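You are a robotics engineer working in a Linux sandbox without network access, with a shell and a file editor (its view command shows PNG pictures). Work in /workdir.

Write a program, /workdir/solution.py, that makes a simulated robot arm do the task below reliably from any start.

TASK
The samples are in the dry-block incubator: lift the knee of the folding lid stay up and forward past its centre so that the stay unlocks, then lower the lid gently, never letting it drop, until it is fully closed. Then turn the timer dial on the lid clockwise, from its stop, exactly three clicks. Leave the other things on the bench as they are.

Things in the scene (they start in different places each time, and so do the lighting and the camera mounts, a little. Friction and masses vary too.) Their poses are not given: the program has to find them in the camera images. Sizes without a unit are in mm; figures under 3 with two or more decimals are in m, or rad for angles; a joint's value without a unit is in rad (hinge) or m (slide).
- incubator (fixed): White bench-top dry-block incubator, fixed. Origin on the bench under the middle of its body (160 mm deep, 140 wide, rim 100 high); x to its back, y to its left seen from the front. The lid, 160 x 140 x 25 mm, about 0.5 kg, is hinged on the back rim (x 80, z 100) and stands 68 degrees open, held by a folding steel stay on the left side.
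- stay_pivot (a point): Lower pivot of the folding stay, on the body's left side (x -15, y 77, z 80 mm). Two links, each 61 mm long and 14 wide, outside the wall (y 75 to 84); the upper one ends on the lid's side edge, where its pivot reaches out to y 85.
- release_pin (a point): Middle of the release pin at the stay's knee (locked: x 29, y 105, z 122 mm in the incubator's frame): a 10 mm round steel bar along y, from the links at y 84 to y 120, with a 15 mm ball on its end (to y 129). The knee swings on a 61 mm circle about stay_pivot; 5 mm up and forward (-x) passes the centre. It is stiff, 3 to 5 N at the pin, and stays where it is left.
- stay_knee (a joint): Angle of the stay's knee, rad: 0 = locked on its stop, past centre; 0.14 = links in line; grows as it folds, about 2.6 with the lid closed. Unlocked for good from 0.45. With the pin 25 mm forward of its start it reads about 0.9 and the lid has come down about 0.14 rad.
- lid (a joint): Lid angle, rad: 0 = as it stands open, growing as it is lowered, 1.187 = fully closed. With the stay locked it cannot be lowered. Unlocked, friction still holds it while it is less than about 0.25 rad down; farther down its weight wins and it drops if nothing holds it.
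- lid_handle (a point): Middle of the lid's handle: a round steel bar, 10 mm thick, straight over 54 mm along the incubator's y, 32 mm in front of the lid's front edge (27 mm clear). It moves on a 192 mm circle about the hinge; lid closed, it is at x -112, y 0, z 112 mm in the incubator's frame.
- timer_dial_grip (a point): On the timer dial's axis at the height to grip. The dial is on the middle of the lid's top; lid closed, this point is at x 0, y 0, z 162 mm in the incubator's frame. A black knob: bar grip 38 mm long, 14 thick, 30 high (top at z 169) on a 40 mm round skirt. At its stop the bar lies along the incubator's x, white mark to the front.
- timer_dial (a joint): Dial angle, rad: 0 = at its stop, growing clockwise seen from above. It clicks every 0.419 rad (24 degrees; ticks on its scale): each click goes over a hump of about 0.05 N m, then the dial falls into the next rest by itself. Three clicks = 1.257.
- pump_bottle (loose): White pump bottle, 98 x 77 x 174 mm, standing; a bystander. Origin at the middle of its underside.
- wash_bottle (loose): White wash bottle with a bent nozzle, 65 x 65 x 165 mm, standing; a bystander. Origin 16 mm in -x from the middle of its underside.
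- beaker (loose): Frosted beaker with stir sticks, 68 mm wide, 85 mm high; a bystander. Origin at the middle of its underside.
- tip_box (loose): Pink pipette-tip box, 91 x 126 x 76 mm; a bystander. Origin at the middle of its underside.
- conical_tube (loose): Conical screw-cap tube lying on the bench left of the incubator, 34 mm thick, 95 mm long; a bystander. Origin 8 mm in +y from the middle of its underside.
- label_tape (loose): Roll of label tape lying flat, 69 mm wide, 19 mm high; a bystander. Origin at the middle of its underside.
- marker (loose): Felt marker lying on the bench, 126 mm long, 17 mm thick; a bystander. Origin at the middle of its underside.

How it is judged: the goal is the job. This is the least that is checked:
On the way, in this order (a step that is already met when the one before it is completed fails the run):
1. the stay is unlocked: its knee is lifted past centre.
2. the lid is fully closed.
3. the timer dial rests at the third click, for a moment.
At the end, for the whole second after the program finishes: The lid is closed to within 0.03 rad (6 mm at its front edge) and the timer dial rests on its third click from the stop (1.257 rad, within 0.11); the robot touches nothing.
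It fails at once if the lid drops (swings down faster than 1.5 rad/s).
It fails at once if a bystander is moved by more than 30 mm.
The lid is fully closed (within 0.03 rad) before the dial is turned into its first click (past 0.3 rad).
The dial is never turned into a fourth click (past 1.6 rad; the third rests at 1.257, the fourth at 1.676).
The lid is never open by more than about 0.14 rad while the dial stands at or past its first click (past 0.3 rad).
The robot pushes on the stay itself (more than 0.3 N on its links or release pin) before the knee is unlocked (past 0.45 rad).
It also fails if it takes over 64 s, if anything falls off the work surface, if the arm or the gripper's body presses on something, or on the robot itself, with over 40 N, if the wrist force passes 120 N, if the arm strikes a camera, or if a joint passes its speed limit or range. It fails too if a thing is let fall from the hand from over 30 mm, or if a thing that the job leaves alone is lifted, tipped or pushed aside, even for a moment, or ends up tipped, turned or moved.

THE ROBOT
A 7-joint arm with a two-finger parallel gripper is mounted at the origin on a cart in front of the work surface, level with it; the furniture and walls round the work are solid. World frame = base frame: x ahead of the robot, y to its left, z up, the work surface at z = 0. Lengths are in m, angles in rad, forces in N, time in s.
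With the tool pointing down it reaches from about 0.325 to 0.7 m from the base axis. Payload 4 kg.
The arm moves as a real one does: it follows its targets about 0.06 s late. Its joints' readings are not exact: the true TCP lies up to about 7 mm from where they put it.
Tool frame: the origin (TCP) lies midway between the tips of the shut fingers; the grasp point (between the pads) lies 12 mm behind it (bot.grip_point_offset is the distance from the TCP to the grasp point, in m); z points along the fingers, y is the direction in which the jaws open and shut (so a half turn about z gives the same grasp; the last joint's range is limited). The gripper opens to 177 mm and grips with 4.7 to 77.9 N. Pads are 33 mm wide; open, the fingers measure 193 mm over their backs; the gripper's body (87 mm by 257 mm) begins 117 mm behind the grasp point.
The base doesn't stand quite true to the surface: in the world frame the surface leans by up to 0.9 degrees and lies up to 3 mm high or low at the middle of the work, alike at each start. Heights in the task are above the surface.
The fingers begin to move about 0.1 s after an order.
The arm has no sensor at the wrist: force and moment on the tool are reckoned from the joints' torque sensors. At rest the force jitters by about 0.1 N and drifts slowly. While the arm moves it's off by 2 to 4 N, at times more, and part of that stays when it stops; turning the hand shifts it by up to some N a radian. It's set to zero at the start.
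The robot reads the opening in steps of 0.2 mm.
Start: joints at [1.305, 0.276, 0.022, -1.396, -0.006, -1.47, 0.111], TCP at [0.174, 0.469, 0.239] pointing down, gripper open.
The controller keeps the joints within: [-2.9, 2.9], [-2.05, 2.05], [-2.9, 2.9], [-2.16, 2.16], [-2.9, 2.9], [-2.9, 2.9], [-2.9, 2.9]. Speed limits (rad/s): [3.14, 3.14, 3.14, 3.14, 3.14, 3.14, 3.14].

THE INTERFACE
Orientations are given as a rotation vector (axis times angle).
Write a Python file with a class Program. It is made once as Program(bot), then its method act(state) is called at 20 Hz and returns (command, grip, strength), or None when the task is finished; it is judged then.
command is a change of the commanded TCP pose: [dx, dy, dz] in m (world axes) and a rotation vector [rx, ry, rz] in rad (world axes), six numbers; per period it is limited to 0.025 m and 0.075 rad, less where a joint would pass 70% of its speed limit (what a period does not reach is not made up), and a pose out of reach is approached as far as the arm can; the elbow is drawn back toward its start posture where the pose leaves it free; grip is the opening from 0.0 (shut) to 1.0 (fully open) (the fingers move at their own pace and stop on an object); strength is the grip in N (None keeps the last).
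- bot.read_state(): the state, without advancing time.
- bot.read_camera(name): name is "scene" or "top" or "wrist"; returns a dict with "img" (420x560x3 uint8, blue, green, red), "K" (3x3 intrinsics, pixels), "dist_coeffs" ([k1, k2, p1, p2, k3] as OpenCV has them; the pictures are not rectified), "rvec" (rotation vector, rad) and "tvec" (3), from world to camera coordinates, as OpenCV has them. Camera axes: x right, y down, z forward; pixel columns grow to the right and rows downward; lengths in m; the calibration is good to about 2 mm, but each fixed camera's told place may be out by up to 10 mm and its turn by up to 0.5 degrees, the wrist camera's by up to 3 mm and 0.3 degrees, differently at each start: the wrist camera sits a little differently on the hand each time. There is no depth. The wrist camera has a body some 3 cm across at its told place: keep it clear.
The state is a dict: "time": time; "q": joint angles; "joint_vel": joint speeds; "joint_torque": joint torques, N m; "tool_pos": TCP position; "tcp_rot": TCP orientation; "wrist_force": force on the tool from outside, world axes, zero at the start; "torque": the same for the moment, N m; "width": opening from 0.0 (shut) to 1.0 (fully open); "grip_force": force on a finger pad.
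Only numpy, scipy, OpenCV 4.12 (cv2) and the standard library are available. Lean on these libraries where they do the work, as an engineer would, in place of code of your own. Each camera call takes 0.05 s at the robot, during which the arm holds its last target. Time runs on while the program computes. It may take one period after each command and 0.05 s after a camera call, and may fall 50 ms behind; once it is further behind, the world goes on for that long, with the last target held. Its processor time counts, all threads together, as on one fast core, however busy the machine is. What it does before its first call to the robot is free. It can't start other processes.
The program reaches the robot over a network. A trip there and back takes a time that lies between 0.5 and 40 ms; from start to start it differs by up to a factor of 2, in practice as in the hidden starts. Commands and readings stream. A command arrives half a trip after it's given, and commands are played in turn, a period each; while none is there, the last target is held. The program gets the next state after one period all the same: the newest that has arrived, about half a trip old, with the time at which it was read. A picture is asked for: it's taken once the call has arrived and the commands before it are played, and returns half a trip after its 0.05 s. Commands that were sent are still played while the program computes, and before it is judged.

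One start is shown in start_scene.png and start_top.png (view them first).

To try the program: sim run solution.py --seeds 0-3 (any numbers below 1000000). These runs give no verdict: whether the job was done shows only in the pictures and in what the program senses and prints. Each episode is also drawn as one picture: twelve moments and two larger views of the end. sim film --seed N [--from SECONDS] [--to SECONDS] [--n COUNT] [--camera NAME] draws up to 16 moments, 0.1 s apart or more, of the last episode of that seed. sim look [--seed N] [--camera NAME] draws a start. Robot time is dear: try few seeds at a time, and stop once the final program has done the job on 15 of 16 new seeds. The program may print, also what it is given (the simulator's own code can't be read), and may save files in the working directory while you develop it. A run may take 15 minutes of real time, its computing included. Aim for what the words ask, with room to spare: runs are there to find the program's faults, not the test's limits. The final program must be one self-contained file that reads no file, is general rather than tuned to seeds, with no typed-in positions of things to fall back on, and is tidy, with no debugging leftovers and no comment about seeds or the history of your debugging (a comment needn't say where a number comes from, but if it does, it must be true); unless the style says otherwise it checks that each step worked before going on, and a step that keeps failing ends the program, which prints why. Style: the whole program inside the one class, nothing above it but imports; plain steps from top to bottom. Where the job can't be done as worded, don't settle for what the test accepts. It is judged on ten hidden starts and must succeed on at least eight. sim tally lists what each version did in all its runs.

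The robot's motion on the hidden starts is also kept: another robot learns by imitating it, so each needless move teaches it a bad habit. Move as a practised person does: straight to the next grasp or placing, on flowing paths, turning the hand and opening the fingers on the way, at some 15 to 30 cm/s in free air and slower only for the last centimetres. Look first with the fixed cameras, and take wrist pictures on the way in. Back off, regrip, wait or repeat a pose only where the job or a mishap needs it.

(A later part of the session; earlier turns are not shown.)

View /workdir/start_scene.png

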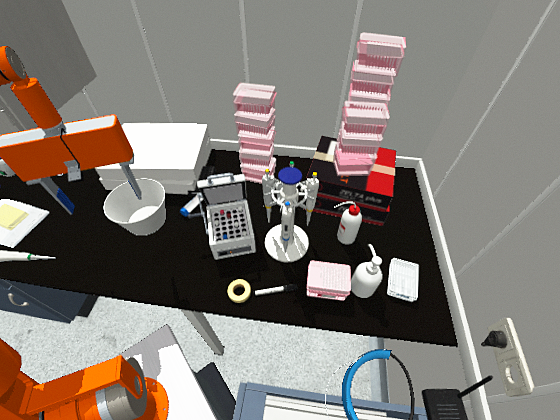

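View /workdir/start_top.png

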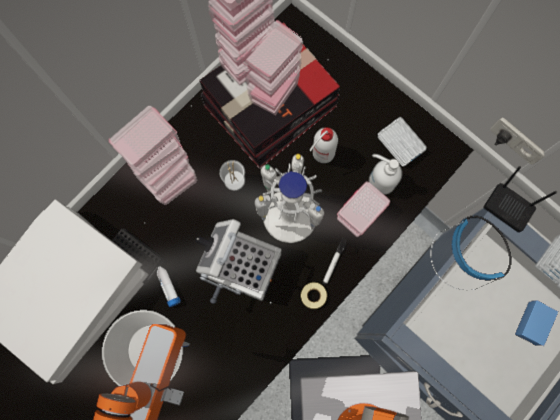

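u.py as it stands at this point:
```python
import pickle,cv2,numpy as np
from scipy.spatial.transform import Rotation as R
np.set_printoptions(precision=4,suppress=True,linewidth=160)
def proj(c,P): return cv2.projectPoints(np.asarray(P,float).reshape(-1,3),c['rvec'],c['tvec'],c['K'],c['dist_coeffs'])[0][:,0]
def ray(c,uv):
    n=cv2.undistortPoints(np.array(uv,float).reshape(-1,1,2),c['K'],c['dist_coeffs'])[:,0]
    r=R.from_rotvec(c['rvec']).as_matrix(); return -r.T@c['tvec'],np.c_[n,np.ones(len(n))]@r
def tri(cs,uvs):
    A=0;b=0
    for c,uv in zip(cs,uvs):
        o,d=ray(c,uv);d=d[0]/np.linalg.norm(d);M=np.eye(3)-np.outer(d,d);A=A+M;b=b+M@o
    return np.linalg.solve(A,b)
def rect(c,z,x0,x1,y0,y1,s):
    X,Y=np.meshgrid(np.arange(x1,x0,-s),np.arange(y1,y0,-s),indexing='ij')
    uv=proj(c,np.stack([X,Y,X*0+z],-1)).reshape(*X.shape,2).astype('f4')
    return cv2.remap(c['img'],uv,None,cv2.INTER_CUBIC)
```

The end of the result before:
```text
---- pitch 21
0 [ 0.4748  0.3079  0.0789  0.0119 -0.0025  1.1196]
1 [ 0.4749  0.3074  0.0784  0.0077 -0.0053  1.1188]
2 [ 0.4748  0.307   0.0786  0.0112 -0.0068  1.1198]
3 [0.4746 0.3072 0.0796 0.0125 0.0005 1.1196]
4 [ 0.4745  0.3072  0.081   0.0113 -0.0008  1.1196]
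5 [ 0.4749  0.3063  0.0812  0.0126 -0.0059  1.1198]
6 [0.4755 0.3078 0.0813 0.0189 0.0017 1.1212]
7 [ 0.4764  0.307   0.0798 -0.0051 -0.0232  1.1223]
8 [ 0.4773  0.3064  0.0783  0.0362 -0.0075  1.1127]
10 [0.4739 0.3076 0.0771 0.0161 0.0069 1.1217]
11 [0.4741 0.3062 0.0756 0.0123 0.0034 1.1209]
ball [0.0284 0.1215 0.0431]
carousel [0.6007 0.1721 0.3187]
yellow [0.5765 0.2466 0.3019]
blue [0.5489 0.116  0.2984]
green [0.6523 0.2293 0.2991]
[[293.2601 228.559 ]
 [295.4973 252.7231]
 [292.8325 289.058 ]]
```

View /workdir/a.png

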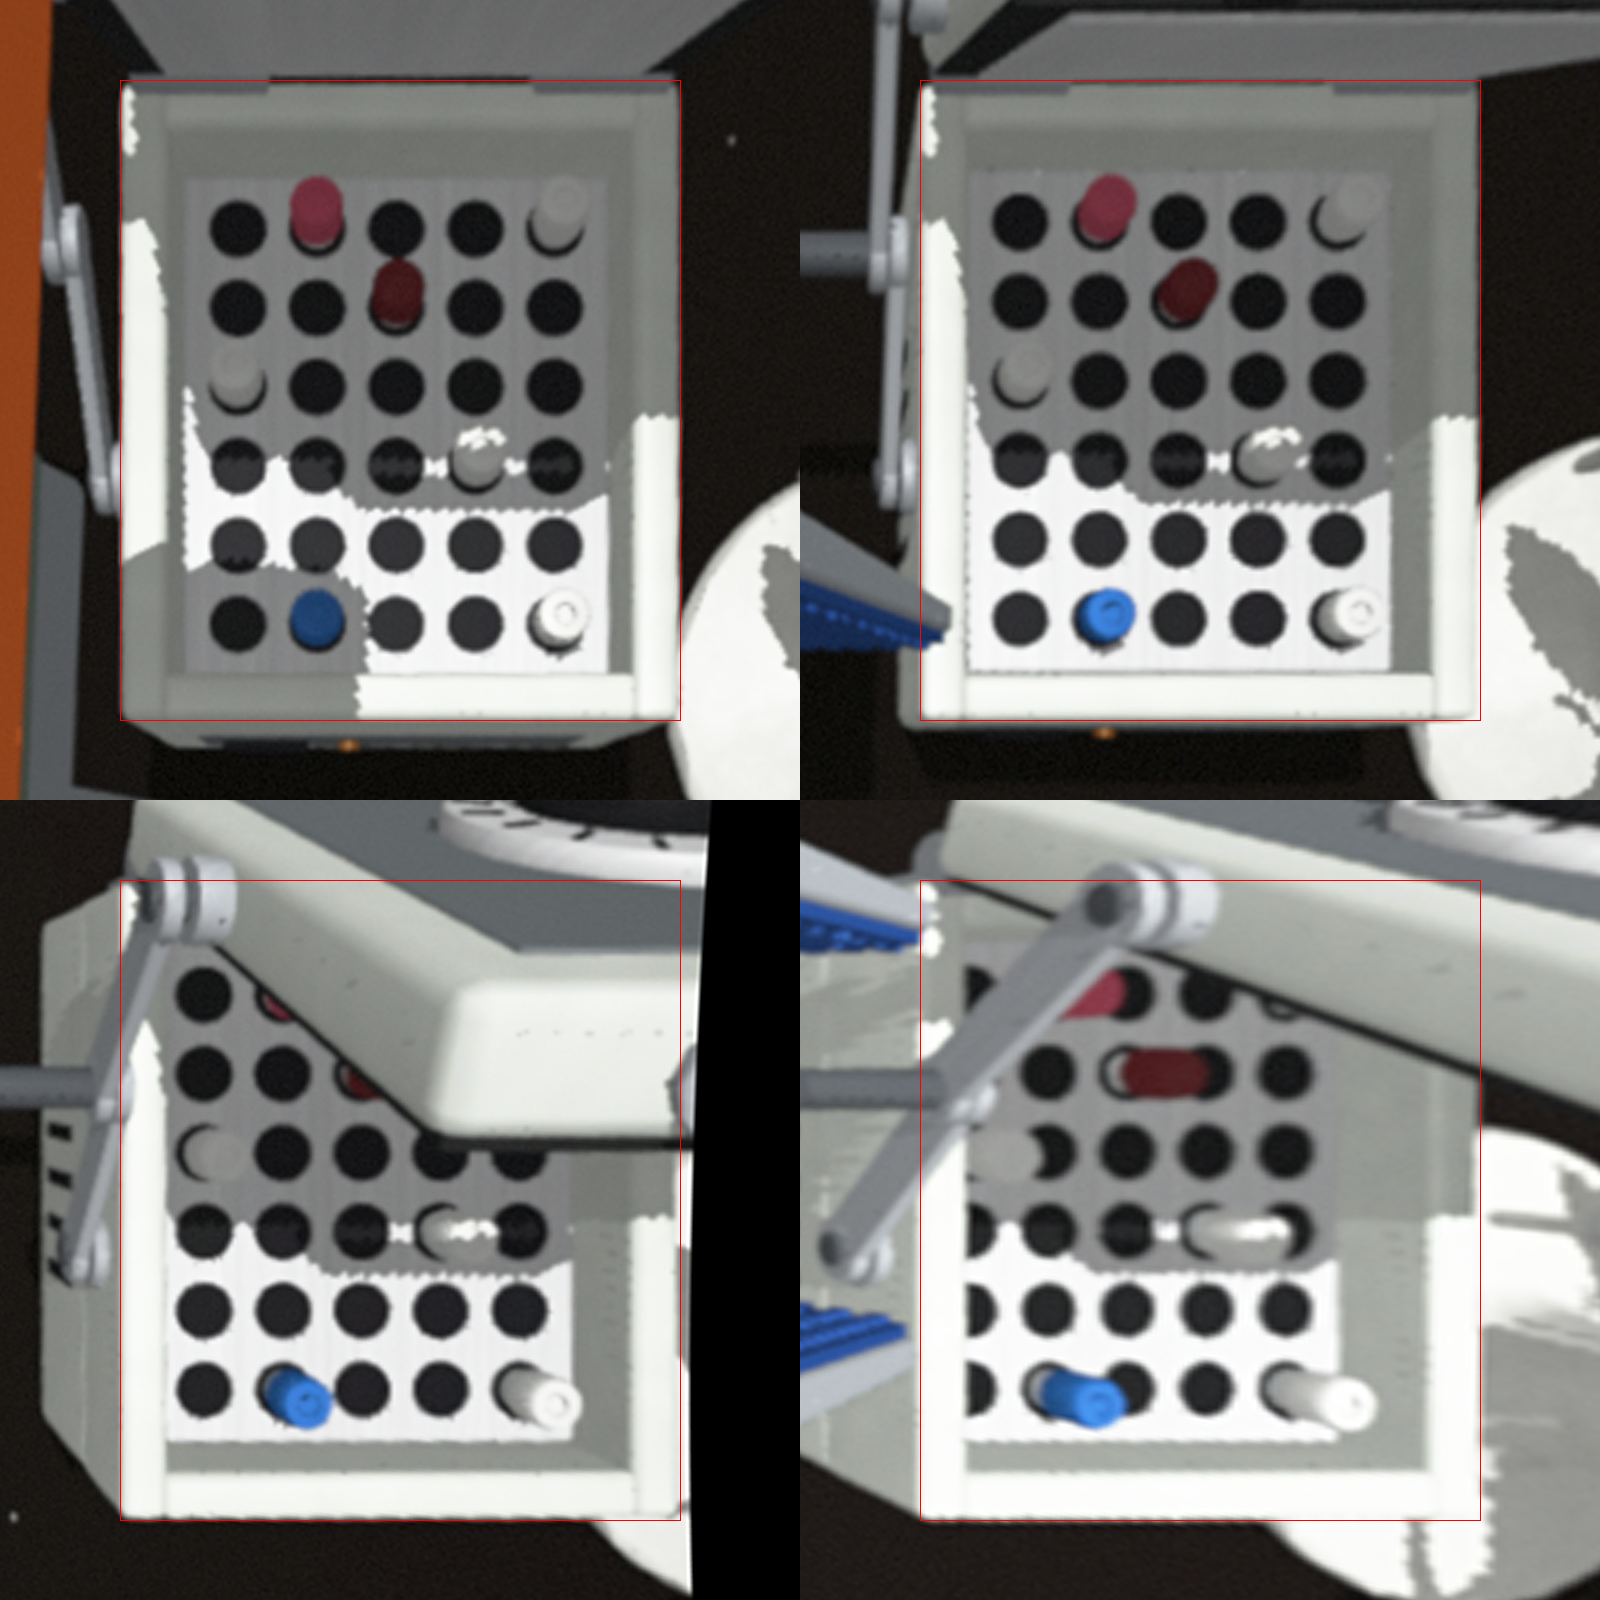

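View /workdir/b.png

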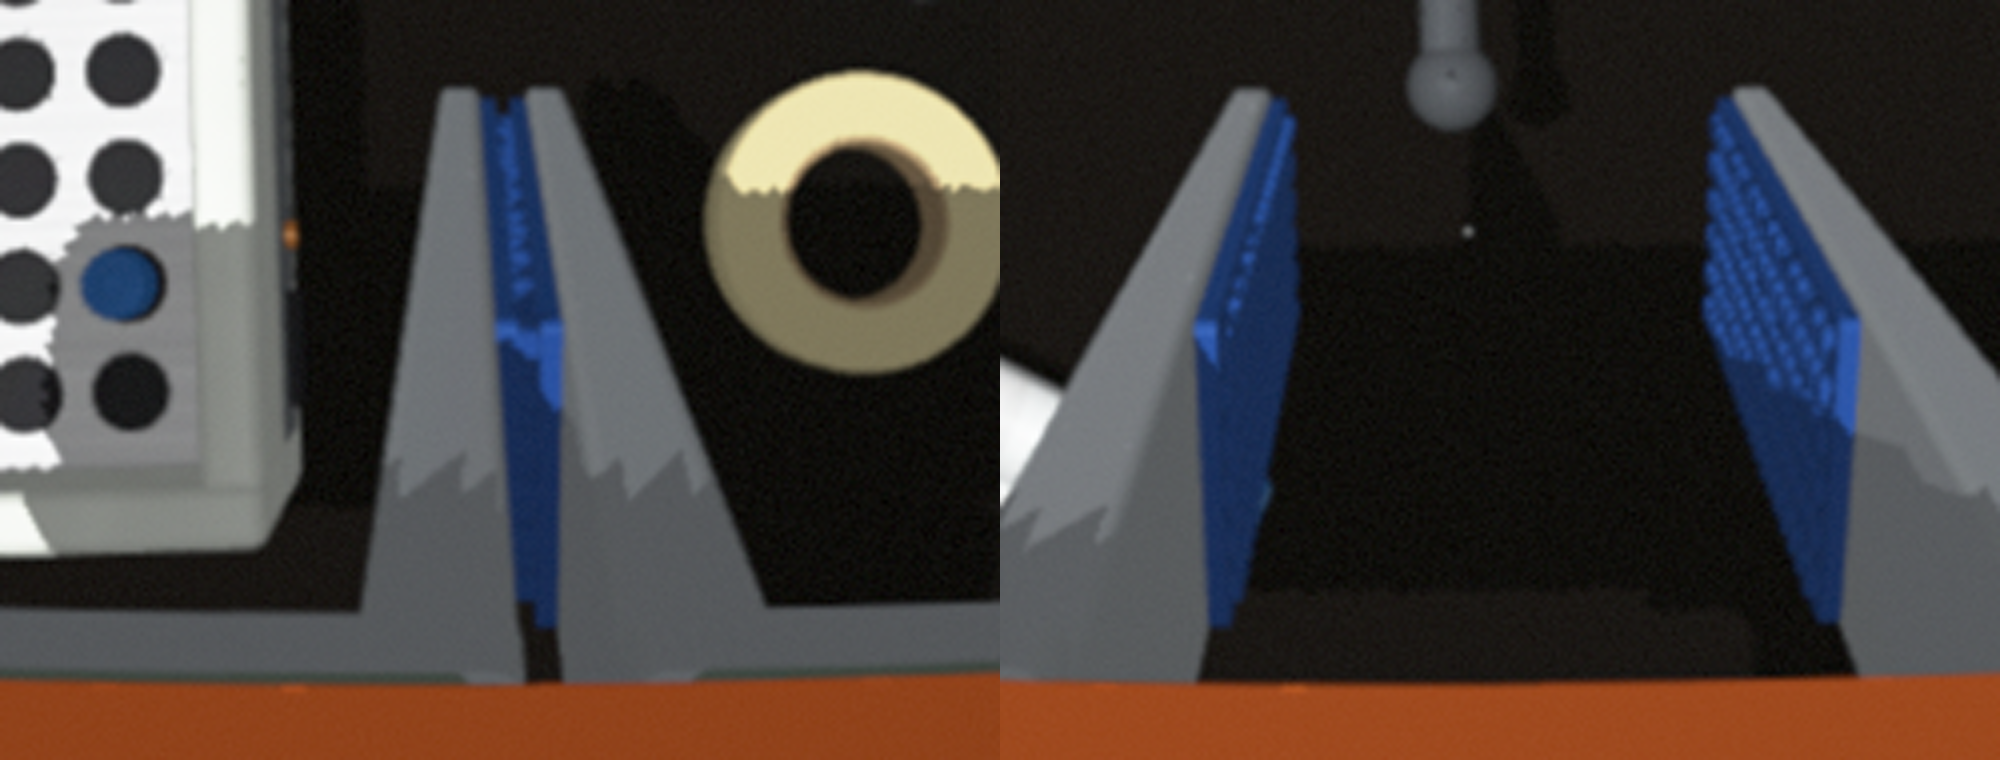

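```bash
cd /workdir; cat > coarse.py <<'E'
from u import *
import time
cv2.setNumThreads(1)
def find(c):
    s=.004
    Y,X=np.mgrid[-.8:.8:s,0:.85:s]
    Ys,Xs=Y[::4,::4],X[::4,::4]
    uv=proj(c,np.stack([X,Y,X*0+.079],-1)).reshape(*X.shape,2).astype('f4')
    im=cv2.remap(np.log(c['img'].max(2)+25.).astype('f4'),uv,None,cv2.INTER_LINEAR,borderValue=3.7)
    t=time.process_time()
    n=29
    y,x=np.mgrid[-n:n+1,-n:n+1]*s
    res=[]
    for yaw in np.radians(np.arange(0,360,5)):
        a,b=x*np.cos(yaw)+y*np.sin(yaw),y*np.cos(yaw)-x*np.sin(yaw)
        body=(a>-.08)&(a<.08)&(abs(b)<.07)
        ring=(a>-.095)&(a<.08)&(abs(b)<.085)&~body
        grid=(a>-.063)&(a<.042)&(abs(b)<.0525)
        well=np.clip((.0075-np.hypot((a%.021)-.0105,((b+.0105)%.021)-.0105))/s+.5,0,1)
        T=np.zeros_like(a)
        T[grid]=-(well[grid]-well[grid].mean())*2
        T[body&~grid]=.5; T[ring]=-.5*(body&~grid).sum()/ring.sum()
        m=cv2.matchTemplate(im,T.astype('f4'),cv2.TM_CCOEFF_NORMED)
        _,v,_,(i,j)=cv2.minMaxLoc(m); res.append((v,X[j+n,i+n],Y[j+n,i+n],yaw))
    res=np.array(sorted(res,reverse=True))
    o=[r for r in res if abs(np.angle(np.exp(1j*(r[3]-res[0,3]))))>.3][0]
    return res[0],o,time.process_time()-t
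for i in range(8):
    d=pickle.load(open(f'd/g{i}.pkl','rb'))
    print(*find(d['top']))
o=[]
for i in range(8):
    d=pickle.load(open(f'd/g{i}.pkl','rb'));c=d['wrist'];st=d['st']
    b,g,r=cv2.split(c['img'].astype('f4'));m=((b-r)>.45*b+8).astype('u1')
    n,l,s,cen=cv2.connectedComponentsWithStats(m);k=np.argsort(-s[1:,4])[:2]+1;k=k[np.argsort(cen[k,0])]
    O,D=ray(c,cen[k]);T=R.from_rotvec(st['tcp_rot']).inv();O=T.apply(O-st['tool_pos']);D=T.apply(D)
    D/=D[:,2:];z=.177*st['width']/abs(D[0,1]-D[1,1])
    print(s[k,4],cen[k].ravel(),(O+z*D.mean(0))*1e3)
    im=c['img'].copy();im[m>0]=(0,255,0);o.append(im[200:400])
cv2.imwrite('a.png',np.vstack([np.hstack(o[i:i+2]) for i in (0,2,4,6)]))
E
python3 coarse.py
cat > fk.py <<'E'
from u import *
from scipy.optimize import least_squares
P,L,sc,tp=pickle.load(open('d/e0.pkl','rb'))
Q=np.array([l[0]['q'] for l in L[::4]]);TP=np.array([l[0]['tool_pos'] for l in L[::4]]);TR=R.from_rotvec([l[0]['tcp_rot'] for l in L[::4]])
def fk(q,x,sg):
    r=R.identity(len(q));p=np.zeros((len(q),3))
    for i,(ax,d) in enumerate(zip('zyzyzyz',[0,x[0],0,x[1],0,x[2],0])):
        p=p+r.apply([{3:x[5],5:x[6]}.get(i,0),0,d]); r=r*R.from_euler(ax,q[:,i]*sg[i])
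    return p+r.apply([0,0,x[3]]),r*R.from_euler('z',x[4])
import itertools
for s in itertools.product([1,-1],repeat=3):
    sg=[1,1,1,-1,s[0],s[1],s[2]]
    def f(x):
        p,r=fk(Q,x,sg);return np.r_[(p-TP).ravel(),(r*TR.inv()).as_rotvec().ravel()*.2]
    r=min((least_squares(f,[.36,.4,.4,.4,a,0,0],max_nfev=30) for a in (0,2,4)),key=lambda r:r.cost);print(sg,r.x,np.std(r.fun))
E
python3 fk.py
```

View /workdir/a.png

```text
[0.4084 0.484  0.296  1.0472] [0.2833 0.732  0.504  0.6109] 0.25249353100000005
[0.4275 0.468  0.3    1.1345] [0.2916 0.456  0.296  2.7053] 0.24404758300000018
[0.4205 0.464  0.344  1.3963] [0.3154 0.464  0.344  4.5379] 0.24561788699999987
[0.3829 0.448  0.288  1.309 ] [0.29   0.724  0.5    0.6981] 0.250728069
[0.415  0.484  0.312  1.1345] [0.3198 0.484  0.312  4.2761] 0.2519861109999999
[0.3964 0.472  0.3    1.2217] [0.3116 0.472  0.3    4.3633] 0.25992166500000025
[0.3907 0.452  0.308  1.309 ] [0.2891 0.452  0.308  4.4506] 0.24431773599999973
[0.4012 0.48   0.328  1.1345] [0.3085 0.48   0.328  4.3633] 0.2465262479999999
[5048 5680] [ 88.1543 294.609  504.0407 293.035 ] [  0.7705   0.6898 -49.9535]
[4977 5567] [ 88.9741 293.139  502.8288 294.1958] [  0.4364   0.7105 -49.0327]
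[5120 5320] [ 82.5354 292.9238 497.6848 291.5955] [  1.2393  -2.0392 -49.3796]
[5093 5652] [ 85.5777 291.0785 503.6513 290.3151] [  2.4369   0.0139 -50.5531]
[4904 5429] [ 88.7062 287.115  500.7747 285.7502] [  3.0817   0.1244 -47.3265]
[5202 5826] [ 86.5511 292.8426 506.6572 291.7458] [  2.1636   0.8635 -51.6614]
[4960 5556] [ 88.7337 283.9484 503.7606 284.5437] [  4.5494   0.8274 -48.4572]
[5085 5557] [ 84.7912 291.3615 501.9197 290.302 ] [  2.2176  -0.5752 -50.1411]
[1, 1, 1, -1, 1, 1, 1] [0.3585 0.4354 0.3584 0.4592 3.1574 0.0187 0.9219] 0.2253220863684231
[1, 1, 1, -1, 1, 1, -1] [ 0.3585  0.4354  0.3584  0.4592 -0.2671  0.0187  0.9219] 0.22791211287805643
[1, 1, 1, -1, 1, -1, 1] [ 0.2867  0.5109  0.3704  0.5107  3.1416 -0.0203 -0.015 ] 0.01129010395786948
[1, 1, 1, -1, 1, -1, -1] [ 0.2867  0.5109  0.3704  0.5107 -0.234  -0.0203 -0.015 ] 0.07139207985274083
[1, 1, 1, -1, -1, 1, 1] [-0.0633  0.038   0.3481 -0.5389  0.2922  0.1426 -0.9284] 0.18213466171742657
[1, 1, 1, -1, -1, 1, -1] [-0.0633  0.038   0.3481 -0.5389  3.913   0.1426 -0.9284] 0.20303355713871543
[1, 1, 1, -1, -1, -1, 1] [ 0.0371 -0.0659  0.3338 -0.6374  3.1074  0.1955  0.2103] 0.07518269255200352
[1, 1, 1, -1, -1, -1, -1] [ 0.0371 -0.0659  0.3338 -0.6374 -0.3011  0.1955  0.2103] 0.09925092616960042
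```

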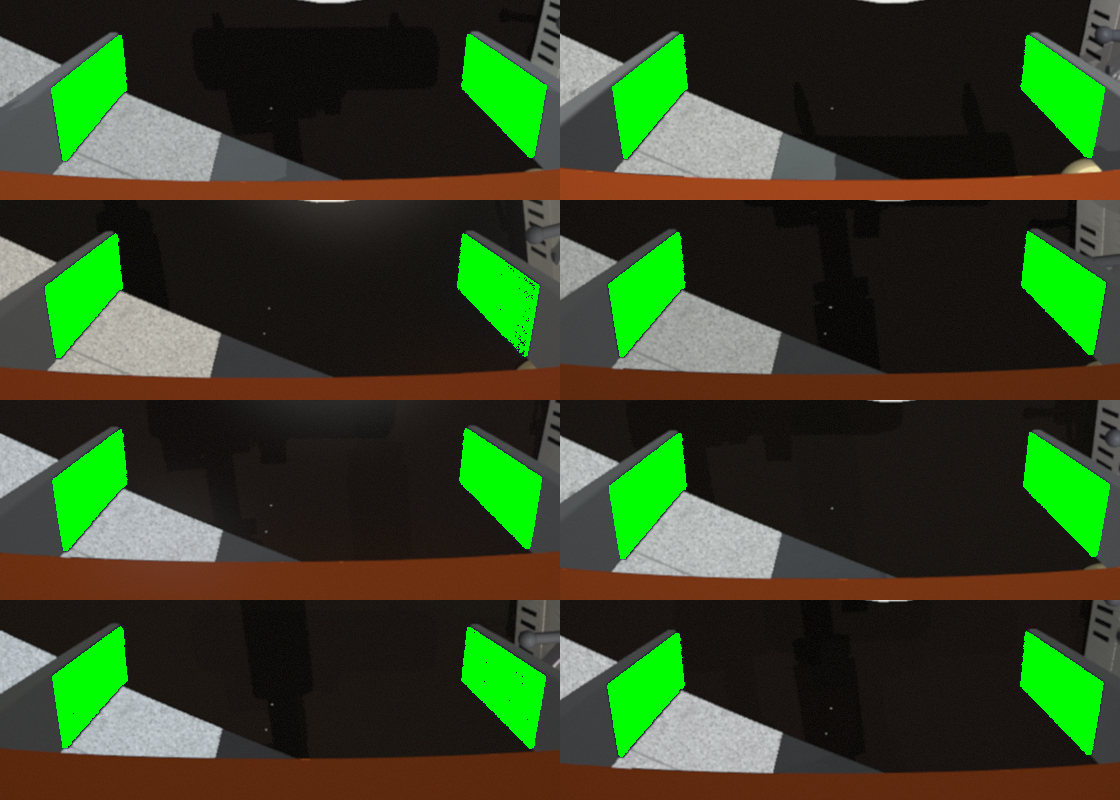

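```bash
cd /workdir; cat > fk.py <<'E'
from u import *
from scipy.optimize import least_squares
P,L,sc,tp=pickle.load(open('d/e0.pkl','rb'))
for st,p,r in L[:8]: print(st['time'],(st['tool_pos']-L[0][1])*1e3,(p-L[0][1])*1e3)
print('rot off',[(R.from_rotvec(L[i][0]['tcp_rot'])*R.from_rotvec(L[i][2]).inv()).as_rotvec() for i in (48,73,-1)])
Q=np.array([l[0]['q'] for l in L[::4]]);TP=np.array([l[0]['tool_pos'] for l in L[::4]]);TR=R.from_rotvec([l[0]['tcp_rot'] for l in L[::4]])
sg=[1,1,1,-1,1,-1,1]
def fk(q,x):
    r=R.identity(len(q));p=np.zeros((len(q),3));x=x.reshape(-1,3)
    for i,ax in enumerate('zyzyzyz'):
        p=p+r.apply(x[i]); r=r*R.from_euler(ax,q[:,i]*sg[i])
    return p+r.apply(x[7]),r*R.from_euler('z',np.pi)
x0=np.zeros((8,3));x0[[1,3,5,7],2]=.36,.4,.4,.45;x0=x0.ravel()
r=least_squares(lambda x:np.r_[(fk(Q,x)[0]-TP).ravel(),(x-x0)*1e-3],x0);X=r.x;print(X.reshape(-1,3),np.std(r.fun),np.std((fk(Q,X)[1]*TR.inv()).as_rotvec()))
q0=Q[0]
def ik(p,r):
    def f(q):
        a,b=fk(q[None],X);return np.r_[a[0]-p,(b[0]*r.inv()).as_rotvec()*.3,(q[2]+.2)*.01]
    return least_squares(f,Q[20]).x
for O,yaw in (((.44,.28,0),85),((.44,.28,0),55),((.5,.35,0),55),((.5,.35,0),85)):
  Y=R.from_euler('z',yaw,degrees=True)
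  H=lambda t,pi,z:Y*R.from_euler('z',z,degrees=True)*R.from_euler('y',-pi,degrees=True)*R.from_euler('x',-t,degrees=True)*R.from_matrix([[0,-1,0],[-1,0,0],[0,0,-1]])
  for n,p,h in (('pin',(.029,.118,.122),(25,0,0)),('hand',(0,0,.274),(25,24,0)),('shut',(-.112,0,.112),(25,0,0)),('shut',(-.112,0,.112),(10,0,0)),('dial',(0,0,.163),(25,0,-72))):
    r=H(*h);print(O,yaw,n,ik(O+Y.apply(p)+r.apply([0,0,.0115]),r).round(2))
E
python3 fk.py
cat > coarse.py <<'E'
from u import *
import time,glob
cv2.setNumThreads(1)
def find(c,s,clip):
    Y,X=np.mgrid[-.7:.7:s,0:.8:s]
    t=time.process_time()
    uv=proj(c,np.stack([X,Y,X*0+.079],-1)).reshape(*X.shape,2).astype('f4')
    t1=time.process_time()-t
    im=cv2.remap(np.log(np.minimum(c['img'].max(2),clip)+25.).astype('f4'),uv,None,cv2.INTER_LINEAR,borderValue=3.7)
    fine=im-cv2.GaussianBlur(im,None,.006/s)
    n=int(.12/s)
    y,x=np.mgrid[-n:n+1,-n:n+1]*s
    res=[]
    for yaw in np.radians(np.arange(0,360,5)):
        a,b=x*np.cos(yaw)+y*np.sin(yaw),y*np.cos(yaw)-x*np.sin(yaw)
        body=(a>-.08)&(a<.1)&(abs(b)<.07)
        ring=(a>-.095)&(a<.08)&(abs(b)<.085)&~body
        grid=(a>-.063)&(a<.042)&(abs(b)<.0525)
        T=(np.cos(a/.021*2*np.pi)-np.cos(b/.021*2*np.pi))*grid
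        rim=body&~grid
        U=rim/rim.sum()-ring/ring.sum()
        m=np.maximum(cv2.filter2D(fine,-1,(T/abs(T).sum()).astype('f4')),0)*cv2.filter2D(im,-1,U.astype('f4'))
        _,v,_,(i,j)=cv2.minMaxLoc(m); res.append((v,X[j,i],Y[j,i],yaw))
    res=np.array(sorted(res,reverse=True))
    o=[r for r in res if abs(np.angle(np.exp(1j*(r[3]-res[0,3]))))>.3][0]
    return res[0],o,round(o[0]/res[0,0],2),t1,time.process_time()-t
for s,clip in ((.004,255),(.004,130)):
  for i in range(8):
    d=pickle.load(open(f'd/g{i}.pkl','rb'))
    print(*find(d['top'],s,clip))
E
python3 coarse.py
```

```text
0.0 [0. 0. 0.] [0. 0. 0.]
0.05 [-0.0167  0.0164  0.0056] [ 0.2367 -0.0974  0.0209]
0.1 [ 0.1892 -0.037   0.0191] [ 0.9321 -0.3834  0.0824]
0.15 [ 1.2346 -0.4094  0.1906] [ 2.0644 -0.8492  0.1825]
0.2 [ 3.1941 -0.2982  1.154 ] [ 3.6119 -1.4858  0.3193]
0.25 [ 5.2871 -0.9676  1.941 ] [ 5.5525 -2.2841  0.4908]
0.3 [ 7.4591 -1.851   2.3583] [ 7.8645 -3.2352  0.6952]
0.35 [ 9.8112 -2.8161  2.6542] [10.5261 -4.33    0.9305]
rot off [array([ 0.0009, -0.0038, -0.0089]), array([-0.0011, -0.0026, -0.0054]), array([ 0.0018, -0.0055, -0.004 ])]
[[-0.      0.     -0.063 ]
 [ 0.      0.0328  0.297 ]
 [-0.      0.0328  0.0243]
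 [ 0.     -0.0329  0.4243]
 [ 0.     -0.0329 -0.0124]
 [ 0.     -0.0263  0.3876]
 [-0.     -0.0263 -0.0306]
 [ 0.     -0.      0.4194]] 8.076853388364427e-06 2.6510213859414107e-16
(0.44, 0.28, 0) 85 pin [ 1.41  0.17 -0.2  -2.09 -0.53 -0.84  1.65]
(0.44, 0.28, 0) 85 hand [ 0.92 -0.11 -0.2  -1.93 -0.1  -0.72  0.96]
(0.44, 0.28, 0) 85 shut [ 0.92  0.09 -0.2  -2.21 -0.54 -0.6   1.22]
(0.44, 0.28, 0) 85 shut [ 0.75  0.21 -0.2  -1.92 -0.08 -0.88  0.69]
(0.44, 0.28, 0) 85 dial [ 1.03  0.59 -0.2  -1.33 -0.24 -1.49  2.24]
(0.44, 0.28, 0) 55 pin [ 1.35  0.47 -0.2  -1.67 -0.37 -1.14  1.96]
(0.44, 0.28, 0) 55 hand [ 1.18 -0.02 -0.2  -1.92 -0.58 -0.91  1.97]
(0.44, 0.28, 0) 55 shut [ 1.15  0.19 -0.2  -2.1  -0.51 -0.93  1.89]
(0.44, 0.28, 0) 55 shut [ 0.92  0.19 -0.2  -1.95 -0.16 -0.97  1.42]
(0.44, 0.28, 0) 55 dial [ 0.91  0.73 -0.2  -1.09 -0.09 -1.72  2.6 ]
(0.5, 0.35, 0) 55 pin [ 1.27  0.65 -0.2  -1.36 -0.33 -1.22  1.85]
(0.5, 0.35, 0) 55 hand [ 1.12  0.19 -0.2  -1.7  -0.51 -0.89  1.89]
(0.5, 0.35, 0) 55 shut [ 1.11  0.37 -0.2  -1.85 -0.45 -0.96  1.8 ]
(0.5, 0.35, 0) 55 shut [ 0.92  0.38 -0.2  -1.7  -0.11 -1.03  1.4 ]
(0.5, 0.35, 0) 55 dial [ 0.87  1.   -0.2  -0.57 -0.06 -1.96  2.58]
(0.5, 0.35, 0) 85 pin [ 1.32  0.36 -0.2  -1.84 -0.46 -0.85  1.51]
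(0.5, 0.35, 0) 85 hand [ 0.92  0.11 -0.2  -1.73 -0.05 -0.71  0.93]
(0.5, 0.35, 0) 85 shut [ 0.93  0.28 -0.2  -1.98 -0.45 -0.64  1.17]
(0.5, 0.35, 0) 85 shut [ 0.78  0.39 -0.2  -1.67 -0.04 -0.95  0.71]
(0.5, 0.35, 0) 85 dial [ 0.99  0.82 -0.2  -0.94 -0.21 -1.65  2.18]
[0.2015 0.484  0.296  1.0472] [0.0975 0.468  0.292  5.8469] 0.48 0.09829907500000012 4.251645147
[0.2339 0.468  0.304  1.1345] [0.0837 0.476  0.32   4.2761] 0.36 0.06216995400000069 4.326900445
[0.2455 0.464  0.344  1.3963] [0.117  0.468  0.368  4.5379] 0.48 0.05072854299999996 4.277296408
[0.1627 0.448  0.288  1.309 ] [0.0993 0.456  0.312  4.4506] 0.61 0.05862243400000011 4.238723195
[0.2211 0.484  0.312  1.1345] [0.1202 0.492  0.332  4.2761] 0.54 0.056081334999998234 4.354386754
[0.1184 0.472  0.3    1.2217] [0.0665 0.46   0.292  5.9341] 0.56 0.052952589000000216 4.155730002999999
[0.1734 0.452  0.308  1.2217] [0.0995 0.46   0.332  4.3633] 0.57 0.05985323500000206 4.086414899000001
[0.1929 0.48   0.328  1.1345] [0.0972 0.488  0.348  4.3633] 0.5 0.2560157810000021 4.590099979999998
[0.1176 0.484  0.296  1.0472] [0.071  0.468  0.292  5.8469] 0.6 0.05224327200000545 4.1264069160000005
[0.1935 0.468  0.304  1.1345] [0.0841 0.456  0.296  2.7053] 0.43 0.04630407799999858 4.444464210999996
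[0.1217 0.464  0.344  1.3963] [0.0684 0.432  0.336  6.1959] 0.56 0.0676348080000011 4.484679825000001
[0.066 0.448 0.288 1.309] [0.0459 0.456  0.312  4.4506] 0.7 0.05376982199999958 4.429553290000001
[0.0995 0.484  0.312  1.1345] [0.0592 0.492  0.332  4.2761] 0.6 0.06371489800000063 4.272100012000003
[0.038  0.     0.512  1.5708] [0.0346 0.472  0.3    1.2217] 0.91 0.057628774999997745 4.223676994999998
[0.0556 0.452  0.308  1.309 ] [0.0366 0.42   0.308  6.0214] 0.66 0.05420673199999726 4.167013783999998
[0.0824 0.48   0.328  1.2217] [0.0455 0.488  0.348  4.3633] 0.55 0.05752914500000372 3.9902884760000035
```

```bash
cd /workdir; cat > solution.py <<'E'
import cv2
import numpy as np
from scipy.interpolate import BPoly
from scipy.optimize import brentq, least_squares
from scipy.spatial.transform import Rotation, Slerp


class Program:
    """Unlock the lid stay, lower the lid, turn the timer dial three clicks.

    Points are in the incubator's frame (m) unless called world. The jaws open along the
    incubator's x for all three grasps, and the hand leans to its left, which keeps the wide
    gripper body away from the open lid and from the tall things on its right.
    """

    DT = 0.05
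    FULL_OPENING = 0.177
    PAD_CENTRE = np.array([0.0021, 0.0, -0.0496])  # tool frame, as the wrist camera sees it

    WELL_PITCH = 0.021
    BLOCK_TOP = 0.079
    WELLS = np.array([(0.021 * (i - 2.5), 0.021 * (j - 2), 0.079)
                      for i in range(6) for j in range(5)])

    STAY_PIVOT = np.array([-0.015, 0.118, 0.080])  # y: where the pin is held, by its ball
    LINK = 0.061
    LINK_LOCKED = np.arctan2(0.042, 0.044)  # slope of the lower link
    LINK_UNLOCKED = np.arccos(0.021 / 0.061)  # pin 23 mm forward
    HINGE = np.array([0.080, 0.0, 0.100])
    HANDLE = np.array([-0.112, 0.0, 0.112])  # lid closed
    LID_CLOSED = 1.187
    LID_UNLOCKED = 0.12
    DIAL = np.array([0.0, 0.0, 0.163])
    CLICK = 0.419

    class Failure(Exception):
        pass

    def __init__(self, bot):
        cv2.setNumThreads(1)
        self.bot = bot
        self.state = None
        self.opening, self.strength = self.FULL_OPENING, 15.0
        self.commands = self.job()

    def act(self, state):
        self.state = state
        try:
            return next(self.commands, None)
        except self.Failure as why:
            print(f"Stopped: {why}")
            return None

    # ---------------------------------------------------------------- the job

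    def job(self):
        self.calibrate_wrist_camera()
        self.find_incubator()
        yield from self.take_up_start_pose()
        yield from self.unlock_stay()
        yield from self.grasp_handle()
        yield from self.lower_lid()
        yield from self.set_timer()
        print("Done: the lid is closed and the dial is on its third click.")

    def unlock_stay(self):
        pin, hand = self.pin_at(self.LINK_LOCKED), self.hand(lean=20)
        above = pin + (-0.005, 0.028, 0.085)
        self.opening = 0.045
        yield from self.move([above + (0, 0.03, 0.035), above], hand, end_speed=0.08)
        for _ in range(3):
            if self.refine_incubator():
                yield from self.move([pin + (0, 0.012, 0.035), pin], hand, speed=0.15)
                if (yield from self.grasp(15, 0.008, 0.018)):
                    break
                yield from self.release(0.045)
            yield from self.move([above], hand)
        else:
            raise self.Failure("could not find and grasp the release pin")

        for slope in self.ramp(self.LINK_LOCKED, self.LINK_UNLOCKED, 0.8):
            yield from self.step(self.pin_at(slope), hand)
        yield from self.wait(0.1)
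        if not self.holds(0.008, 0.018) or pin[0] - self.measured_point()[0] < 0.017:
            raise self.Failure("the stay's knee did not come past its centre")
        yield from self.release(0.036)

    def grasp_handle(self):
        handle, hand = self.handle_pose(self.LID_UNLOCKED)
        back = hand.apply([0, 0, -1])
        path = [self.point + (0, 0.03, 0.10), handle + (-0.02, 0.13, 0.07),
                handle + 0.075 * back + (0, -0.01, 0), handle]
        yield from self.move(path, hand)
        if not (yield from self.grasp(15, 0.007, 0.013)):
            raise self.Failure("could not grasp the lid's handle")

    def lower_lid(self):
        nearly = self.LID_CLOSED - 0.04
        for lid in self.ramp(self.LID_UNLOCKED, nearly, 2.2, end_rate=0.1):
            yield from self.step(*self.handle_pose(lid))
        free = self.force()[2]
        for lid in np.arange(nearly, self.LID_CLOSED + 0.05, 0.1 * self.DT)[1:]:
            yield from self.step(*self.handle_pose(lid))
            if self.force()[2] - free > 6:
                break
        else:
            raise self.Failure("the lid did not come to rest on the rim")
        yield from self.release(0.028)

    def set_timer(self):
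        hand = self.hand(lean=25)
        above = self.DIAL + (0, 0.012, 0.04)
        yield from self.move([self.point + (0, 0.01, 0.09), above + (-0.03, 0, 0.02), above], hand,
                             end_speed=0.06, opening=0.062)
        self.wrist_picture()
        yield from self.move([self.DIAL], hand, speed=0.1)
        if not (yield from self.grasp(10, 0.034, 0.042)):
            raise self.Failure("could not grasp the dial")
        for angle in self.ramp(0, 3 * self.CLICK, 1.8):
            yield from self.step(self.DIAL, self.hand(lean=25, clockwise=angle))
        yield from self.wait(0.1)
        yield from self.release(0.062)
        yield from self.move([self.DIAL + self.turn.apply([0, 0, -0.05])], self.turn)
        self.wrist_picture()

    # ---------------------------------------------------------------- geometry

    @staticmethod
    def hand(lean, forward=0.0, clockwise=0.0):
        """Hand pointing down, leaning left (degrees), then tipped forward and turned (rad)."""
        down = Rotation.from_matrix([[0, -1, 0], [-1, 0, 0], [0, 0, -1]])
        return Rotation.from_euler("xyz", [-np.radians(lean), -forward, -clockwise]) * down

    def pin_at(self, slope):
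        return self.STAY_PIVOT + self.LINK * np.array([np.cos(slope), 0, np.sin(slope)])

    def handle_pose(self, lid):
        """Grasp point and hand at a lid angle; the hand straightens as the lid comes down."""
        still_open = self.LID_CLOSED - lid
        point = self.HINGE + Rotation.from_euler("y", still_open).apply(self.HANDLE - self.HINGE)
        return point, self.hand(lean=10, forward=0.3 * still_open)

    @staticmethod
    def transform(pose, points):
        """Apply a pose (position, rotation vector) to points."""
        return pose[:3] + Rotation.from_rotvec(pose[3:]).apply(points)

    def measured_point(self):
        tool = np.r_[self.state["tool_pos"], self.state["tcp_rot"]]
        world = self.transform(tool, [0, 0, -self.bot.grip_point_offset])
        return Rotation.from_rotvec(self.frame[3:]).inv().apply(world - self.frame[:3])

    def force(self):
        return Rotation.from_rotvec(self.frame[3:]).inv().apply(self.state["wrist_force"])

    # ---------------------------------------------------------------- motion

    def take_up_start_pose(self):
        """Take the arm's pose, now that it has settled, as the origin of the commands."""
        yield np.zeros(6), 1.0, self.strength
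        self.tcp = np.array(self.state["tool_pos"])
        self.tcp_turn = Rotation.from_rotvec(self.state["tcp_rot"])
        self.point = self.measured_point()
        self.turn = Rotation.from_rotvec(self.frame[3:]).inv() * self.tcp_turn
        self.speed = 0.0

    def step(self, point, turn):
        """Command one period. The frame in use glides toward the one last seen."""
        self.speed = np.linalg.norm(point - self.point) / self.DT
        self.point, self.turn = point, turn
        self.frame = self.frame + 0.25 * (self.seen - self.frame)
        tcp = self.transform(self.frame, point + turn.apply([0, 0, self.bot.grip_point_offset]))
        tcp_turn = Rotation.from_rotvec(self.frame[3:]) * turn
        command = np.r_[tcp - self.tcp, (tcp_turn * self.tcp_turn.inv()).as_rotvec()]
        self.tcp, self.tcp_turn = tcp, tcp_turn
        yield command, self.opening / self.FULL_OPENING, self.strength

    def wait(self, seconds):
        for _ in range(round(seconds / self.DT)):
            yield from self.step(self.point, self.turn)

    def ramp(self, start, end, seconds, start_rate=0.0, end_rate=0.0):
        """One value per period, running smoothly from start to end."""
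        count = int(np.ceil(seconds / self.DT))
        seconds = count * self.DT
        curve = BPoly.from_derivatives([0, seconds], [[start, start_rate], [end, end_rate]])
        return curve(np.linspace(0, seconds, count + 1)[1:])

    def move(self, controls, turn, speed=0.28, end_speed=0.0, opening=None):
        """Follow a Bezier curve from here, turning the hand on the way; speed is the peak."""
        curve = BPoly(np.array([self.point, *controls])[:, None], [0, 1])
        u = np.linspace(0, 1, 100)
        arc = np.r_[0, np.cumsum(np.linalg.norm(np.diff(curve(u), axis=0), axis=1))]
        angle = (turn * self.turn.inv()).magnitude()
        seconds = max(1.5 * arc[-1] / speed, 1.5 * angle / 1.4, 0.4)
        along = self.ramp(0, arc[-1], seconds, self.speed, end_speed)
        turns = Slerp([0, 1], Rotation.concatenate([self.turn, turn]))
        for distance, share in zip(along, self.ramp(0, 1, seconds).clip(0, 1)):
            if opening is not None and share > 0.3:
                self.opening = opening
            yield from self.step(curve(np.interp(distance, arc, u)), turns(share))

    def width(self):
        return self.state["width"] * self.FULL_OPENING

    def holds(self, thinnest, thickest):
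        return thinnest < self.width() < thickest and self.state["grip_force"] > 0.4 * self.strength

    def grasp(self, strength, thinnest, thickest):
        self.opening, self.strength = 0.0, strength
        for _ in range(30):
            yield from self.wait(self.DT)
            if self.holds(thinnest, thickest):
                return True
        return False

    def release(self, opening):
        self.opening = opening
        for _ in range(30):
            yield from self.wait(self.DT)
            if self.width() > opening - 0.008:
                return
        raise self.Failure("the fingers did not open")

    # ---------------------------------------------------------------- vision

    @staticmethod
    def project(camera, world):
        pixels, _ = cv2.projectPoints(world.reshape(-1, 3), camera["rvec"], camera["tvec"],
                                      camera["K"], camera["dist_coeffs"])
        return pixels.reshape(*world.shape[:-1], 2)

    @staticmethod
    def hit_plane(camera, pixels, pose, height):
        """Where the pixels' rays meet the plane z = height of a pose, in that pose's frame."""
        rays = cv2.undistortPoints(np.array(pixels, float).reshape(-1, 1, 2),
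                                   camera["K"], camera["dist_coeffs"])[:, 0]
        to_world = Rotation.from_rotvec(camera["rvec"]).inv()
        to_pose = Rotation.from_rotvec(pose[3:]).inv()
        eye = to_pose.apply(-to_world.apply(camera["tvec"]) - pose[:3])
        rays = (to_pose * to_world).apply(np.c_[rays, np.ones(len(rays))])
        return eye + rays * (height - eye[2]) / rays[:, 2:]

    def calibrate_wrist_camera(self):
        """Measure how far the camera sits from its told place, by the open fingers' blue pads."""
        camera = self.bot.read_camera("wrist")
        blue, _, red = cv2.split(camera["img"].astype(np.float32))
        mask = (blue - red > 0.42 * blue + 6).astype(np.uint8)
        outlines, _ = cv2.findContours(mask, cv2.RETR_EXTERNAL, cv2.CHAIN_APPROX_SIMPLE)
        pads = [cv2.moments(cv2.convexHull(o)) for o in sorted(outlines, key=cv2.contourArea)[-2:]]
        if len(pads) < 2 or pads[0]["m00"] < 3000:
            raise self.Failure("the wrist camera does not see both finger pads")
        pixels = [(m["m10"] / m["m00"], m["m01"] / m["m00"]) for m in pads]
        tool = np.r_[self.state["tool_pos"], self.state["tcp_rot"]]
        depth = brentq(lambda z: np.ptp(self.hit_plane(camera, pixels, tool, z)[:, 1])
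                       - self.width(), -0.2, 0.5)
        shift = self.PAD_CENTRE - self.hit_plane(camera, pixels, tool, depth).mean(axis=0)
        if np.linalg.norm(shift) > 0.01:
            raise self.Failure("the finger pads are not where the wrist camera should see them")
        to_camera = Rotation.from_rotvec(camera["rvec"]) * Rotation.from_rotvec(tool[3:])
        self.camera_shift = to_camera.apply(shift)

    def wrist_picture(self):
        camera = self.bot.read_camera("wrist")
        return dict(camera, tvec=camera["tvec"] - self.camera_shift)

    def find_incubator(self):
        """Rough pose from the top camera: a lattice of dark wells in a bright body."""
        camera = self.bot.read_camera("top")
        cell, half = 0.004, 28
        y, x = np.mgrid[-0.8:0.8:cell, -0.1:0.85:cell]
        plane = np.dstack([x, y, np.full_like(x, self.BLOCK_TOP)])
        pixels = self.project(camera, plane[::2, ::2]).astype(np.float32)
        pixels = cv2.pyrUp(pixels, dstsize=x.shape[::-1])
        light = np.log(camera["img"].max(axis=2) + np.float32(25))
        light = cv2.remap(light, pixels, None, cv2.INTER_LINEAR, borderValue=float(np.median(light)))
        detail = light - cv2.GaussianBlur(light, None, 1.5)
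        dy, dx = np.mgrid[-half:half + 1, -half:half + 1] * cell

        def templates(yaw):
            a, b = dx * np.cos(yaw) + dy * np.sin(yaw), dy * np.cos(yaw) - dx * np.sin(yaw)
            block = (abs(a + 0.0105) < 0.0525) & (abs(b) < 0.0525)  # the lid hides the back row
            body = (a > -0.08) & (a < 0.1) & (abs(b) < 0.07)
            rim, bench = body & ~block, (a > -0.095) & (a < 0.08) & (abs(b) < 0.085) & ~body
            wave = 2 * np.pi / self.WELL_PITCH
            wells = (np.cos(wave * a) - np.cos(wave * b)) * block
            return np.float32(wells / abs(wells).sum()), np.float32(rim / rim.sum() - bench / bench.sum())

        def match(image, template):
            return cv2.matchTemplate(image, template, cv2.TM_CCORR).clip(0)

        lattice = np.max([match(detail, templates(yaw)[0])
                          for yaw in np.radians(np.arange(0, 90, 6))], axis=0)
        row, col = np.maximum(np.array(np.unravel_index(lattice.argmax(), lattice.shape)) - 14, 0)
        near = np.s_[row:row + 2 * half + 29, col:col + 2 * half + 29]
        yaws = np.radians(np.arange(0, 360, 4))
        score = np.array([match(detail[near], wells) * match(light[near], outline)
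                          for wells, outline in map(templates, yaws)])
        k, i, j = np.unravel_index(score.argmax(), score.shape)
        if score.max() < 0.04:
            raise self.Failure("the top camera does not show the open incubator")
        at = (row + i + half, col + j + half)
        self.frame = self.seen = np.array([x[at], y[at], 0, 0, 0, yaws[k]])

    def refine_incubator(self):
        """Fit the incubator's pose to the wells in a wrist picture. True if the fit is good."""
        camera = self.wrist_picture()
        light = camera["img"].max(axis=2)
        around = cv2.morphologyEx(light, cv2.MORPH_CLOSE, np.ones((25, 25), np.uint8))
        dark = ((light < around // 2) & (around > 40)).astype(np.uint8)
        pixels = []
        for outline in cv2.findContours(dark, cv2.RETR_LIST, cv2.CHAIN_APPROX_NONE)[0]:
            area = cv2.contourArea(outline)
            if 90 < area < 400:
                centre, (short, long), _ = cv2.fitEllipse(outline)
                if area > 0.95 * np.pi * short * long / 4 and short > 0.7 * long:
                    pixels.append(centre)
        if len(pixels) < 10:
            return False

        # Try each spot as each well. Ties go to the front left, where no well can be hidden.
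        spots = self.hit_plane(camera, pixels, self.seen, self.BLOCK_TOP)
        offsets = (spots[:, None] - self.WELLS)[..., :2]
        shifts = offsets[np.linalg.norm(offsets, axis=2) < 0.04]
        if len(shifts) == 0:
            return False
        gaps = np.linalg.norm(offsets - shifts[:, None, None], axis=3)
        best = np.argmax((gaps.min(axis=2) < 0.007).sum(axis=1) + 5 * shifts @ (1, -1))
        matched = gaps[best].min(axis=1) < 0.007
        wells, pixels = self.WELLS[gaps[best].argmin(axis=1)[matched]], np.array(pixels)[matched]

        def misfit(pose):
            error = self.project(camera, self.transform(pose, wells)) - pixels
            lean = Rotation.from_rotvec(pose[3:]).apply([0, 0, 1])[:2]
            return np.r_[error.ravel(), 15 * lean]

        fit = least_squares(misfit, self.seen, loss="soft_l1", f_scale=0.3, x_scale="jac", max_nfev=25)
        good = np.linalg.norm(fit.fun[:-2].reshape(-1, 2), axis=1) < 0.8
        if good.sum() < 10 or np.ptp(wells[good, 1]) < 3.5 * self.WELL_PITCH:
            return False
        self.seen = fit.x
        return True
E
cat > wrap.py <<'E'


import pickle as _pk, time as _t, os as _os
_Base = Program
class _Bot:
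    def __init__(s,b): s.b=b; s.pics=[]; s.grip_point_offset=b.grip_point_offset
    def read_state(s): return s.b.read_state()
    def read_camera(s,n):
        c=s.b.read_camera(n); s.pics.append((n,c,s.o.state,getattr(s.o,'seen',None),getattr(s.o,'camera_shift',None))); return c
class Program(_Base):
    def __init__(s,bot):
        b=_Bot(bot); b.o=s; super().__init__(b); s.log=[]
    def act(s,st):
        t=_t.process_time(); r=super().act(st); t=_t.process_time()-t
        g=s.commands; ph=[]
        while g is not None and getattr(g,'gi_frame',None) is not None: ph.append(g.gi_code.co_name); g=g.gi_yieldfrom
        if hasattr(s,'point'):
            s.log.append(dict(st=st,ph='/'.join(p for p in ph[1:] if p not in('step',)),cmd=None if r is None else r[0],pt=s.point,mp=s.measured_point(),f=s.force(),frame=s.frame,cpu=t,turn=s.turn.as_rotvec()))
        if r is None:
            nm='/workdir/d/r_%d_%d.pkl'%(_t.time(),_os.getpid()%1000+int(abs(s.bot.pics[-1][1]['img'].sum())%1000))
            _pk.dump((s.bot.pics,s.log),open(nm,'wb'))
            L=s.log
            if L:
                Q=np.array([l['st']['q'] for l in L])
                print(nm,'frame',s.seen.round(4),'shift',(s.camera_shift*1e3).round(1),'q4 %.2f..%.2f q7 %.2f'%(Q[:,3].min(),Q[:,3].max(),Q[:,6].max()),'npics',len(s.bot.pics))
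        return r
E
cat > t1.py <<'E'
from u import *
import solution,time
P,L,sc,tp=pickle.load(open('d/e0.pkl','rb'))
class B:
    grip_point_offset=.0115
    def read_camera(s,n): return s.d[n]
for i in range(7,-1,-1):
    b=B();b.d=pickle.load(open(f'd/g{i}.pkl','rb'));p=solution.Program(b);p.state=b.d['st']
    t=time.process_time();p.calibrate_wrist_camera();p.find_incubator();print(p.seen,p.camera_shift*1e3,time.process_time()-t)
s0=p.seen
for k in (0,1,2,3):
  for e in ((0,0,0),(.015,.015,.05),(-.02,.02,-.05)):
    p.seen=s0+[e[0],e[1],0,0,0,e[2]];b.d={'wrist':P[k][0]};t=time.process_time();print(k,p.refine_incubator(),p.seen,time.process_time()-t)
E
OMP_NUM_THREADS=1 python3 t1.py
```

```text
[0.48   0.328  0.     0.     0.     1.1868] [ 0.5302 -0.0499  0.3838] 1.222194947
[0.452  0.308  0.     0.     0.     1.2566] [-0.8641  2.5308 -0.6378] 1.1753461349999998
[0.472  0.3    0.     0.     0.     1.2566] [-0.8885 -0.446   1.8255] 1.162273446
[0.484 0.312 0.    0.    0.    1.117] [-0.1529  1.4248 -2.1896] 1.0044452659999994
[0.448  0.288  0.     0.     0.     1.3265] [-0.0708  0.1105  0.7833] 0.7668663989999995
[0.464  0.344  0.     0.     0.     1.4661] [ 1.8534 -0.9172 -0.3703] 0.8339783920000006
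[0.468 0.304 0.    0.    0.    1.117] [-0.7552 -1.5947 -1.2317] 0.7320840440000005
[0.484  0.296  0.     0.     0.     1.0472] [-0.7686 -1.4117 -0.0731] 0.7376201019999993
0 True [ 0.4761  0.3086  0.0001  0.011  -0.0012  1.1195] 0.057646115999999026
0 True [ 0.4761  0.3086  0.0001  0.011  -0.0012  1.1195] 0.05886081700000112
0 True [ 0.4762  0.3086  0.0001  0.01   -0.0023  1.1194] 0.050464381999999475
1 True [ 0.4766  0.3079 -0.0005  0.006  -0.0033  1.1184] 0.0699653059999985
1 True [ 0.4766  0.3079 -0.0005  0.006  -0.0033  1.1184] 0.06512470900000089
1 True [ 0.4766  0.3078 -0.0006  0.0056 -0.0032  1.118 ] 0.05892589299999962
2 True [ 0.4764  0.3079 -0.0002  0.0102 -0.0056  1.1194] 0.0568623929999994
2 True [ 0.4764  0.3079 -0.0002  0.0102 -0.0056  1.1194] 0.06652390900000071
2 True [ 0.4767  0.3076 -0.0006  0.0072 -0.0076  1.1189] 0.051042229000000106
3 True [0.4757 0.3079 0.0008 0.0109 0.0011 1.1193] 0.07413607199999994
3 True [0.4757 0.3079 0.0008 0.0109 0.0011 1.1193] 0.05931428699999941
3 True [0.4756 0.3078 0.0007 0.0106 0.003  1.1188] 0.05908414800000017
```

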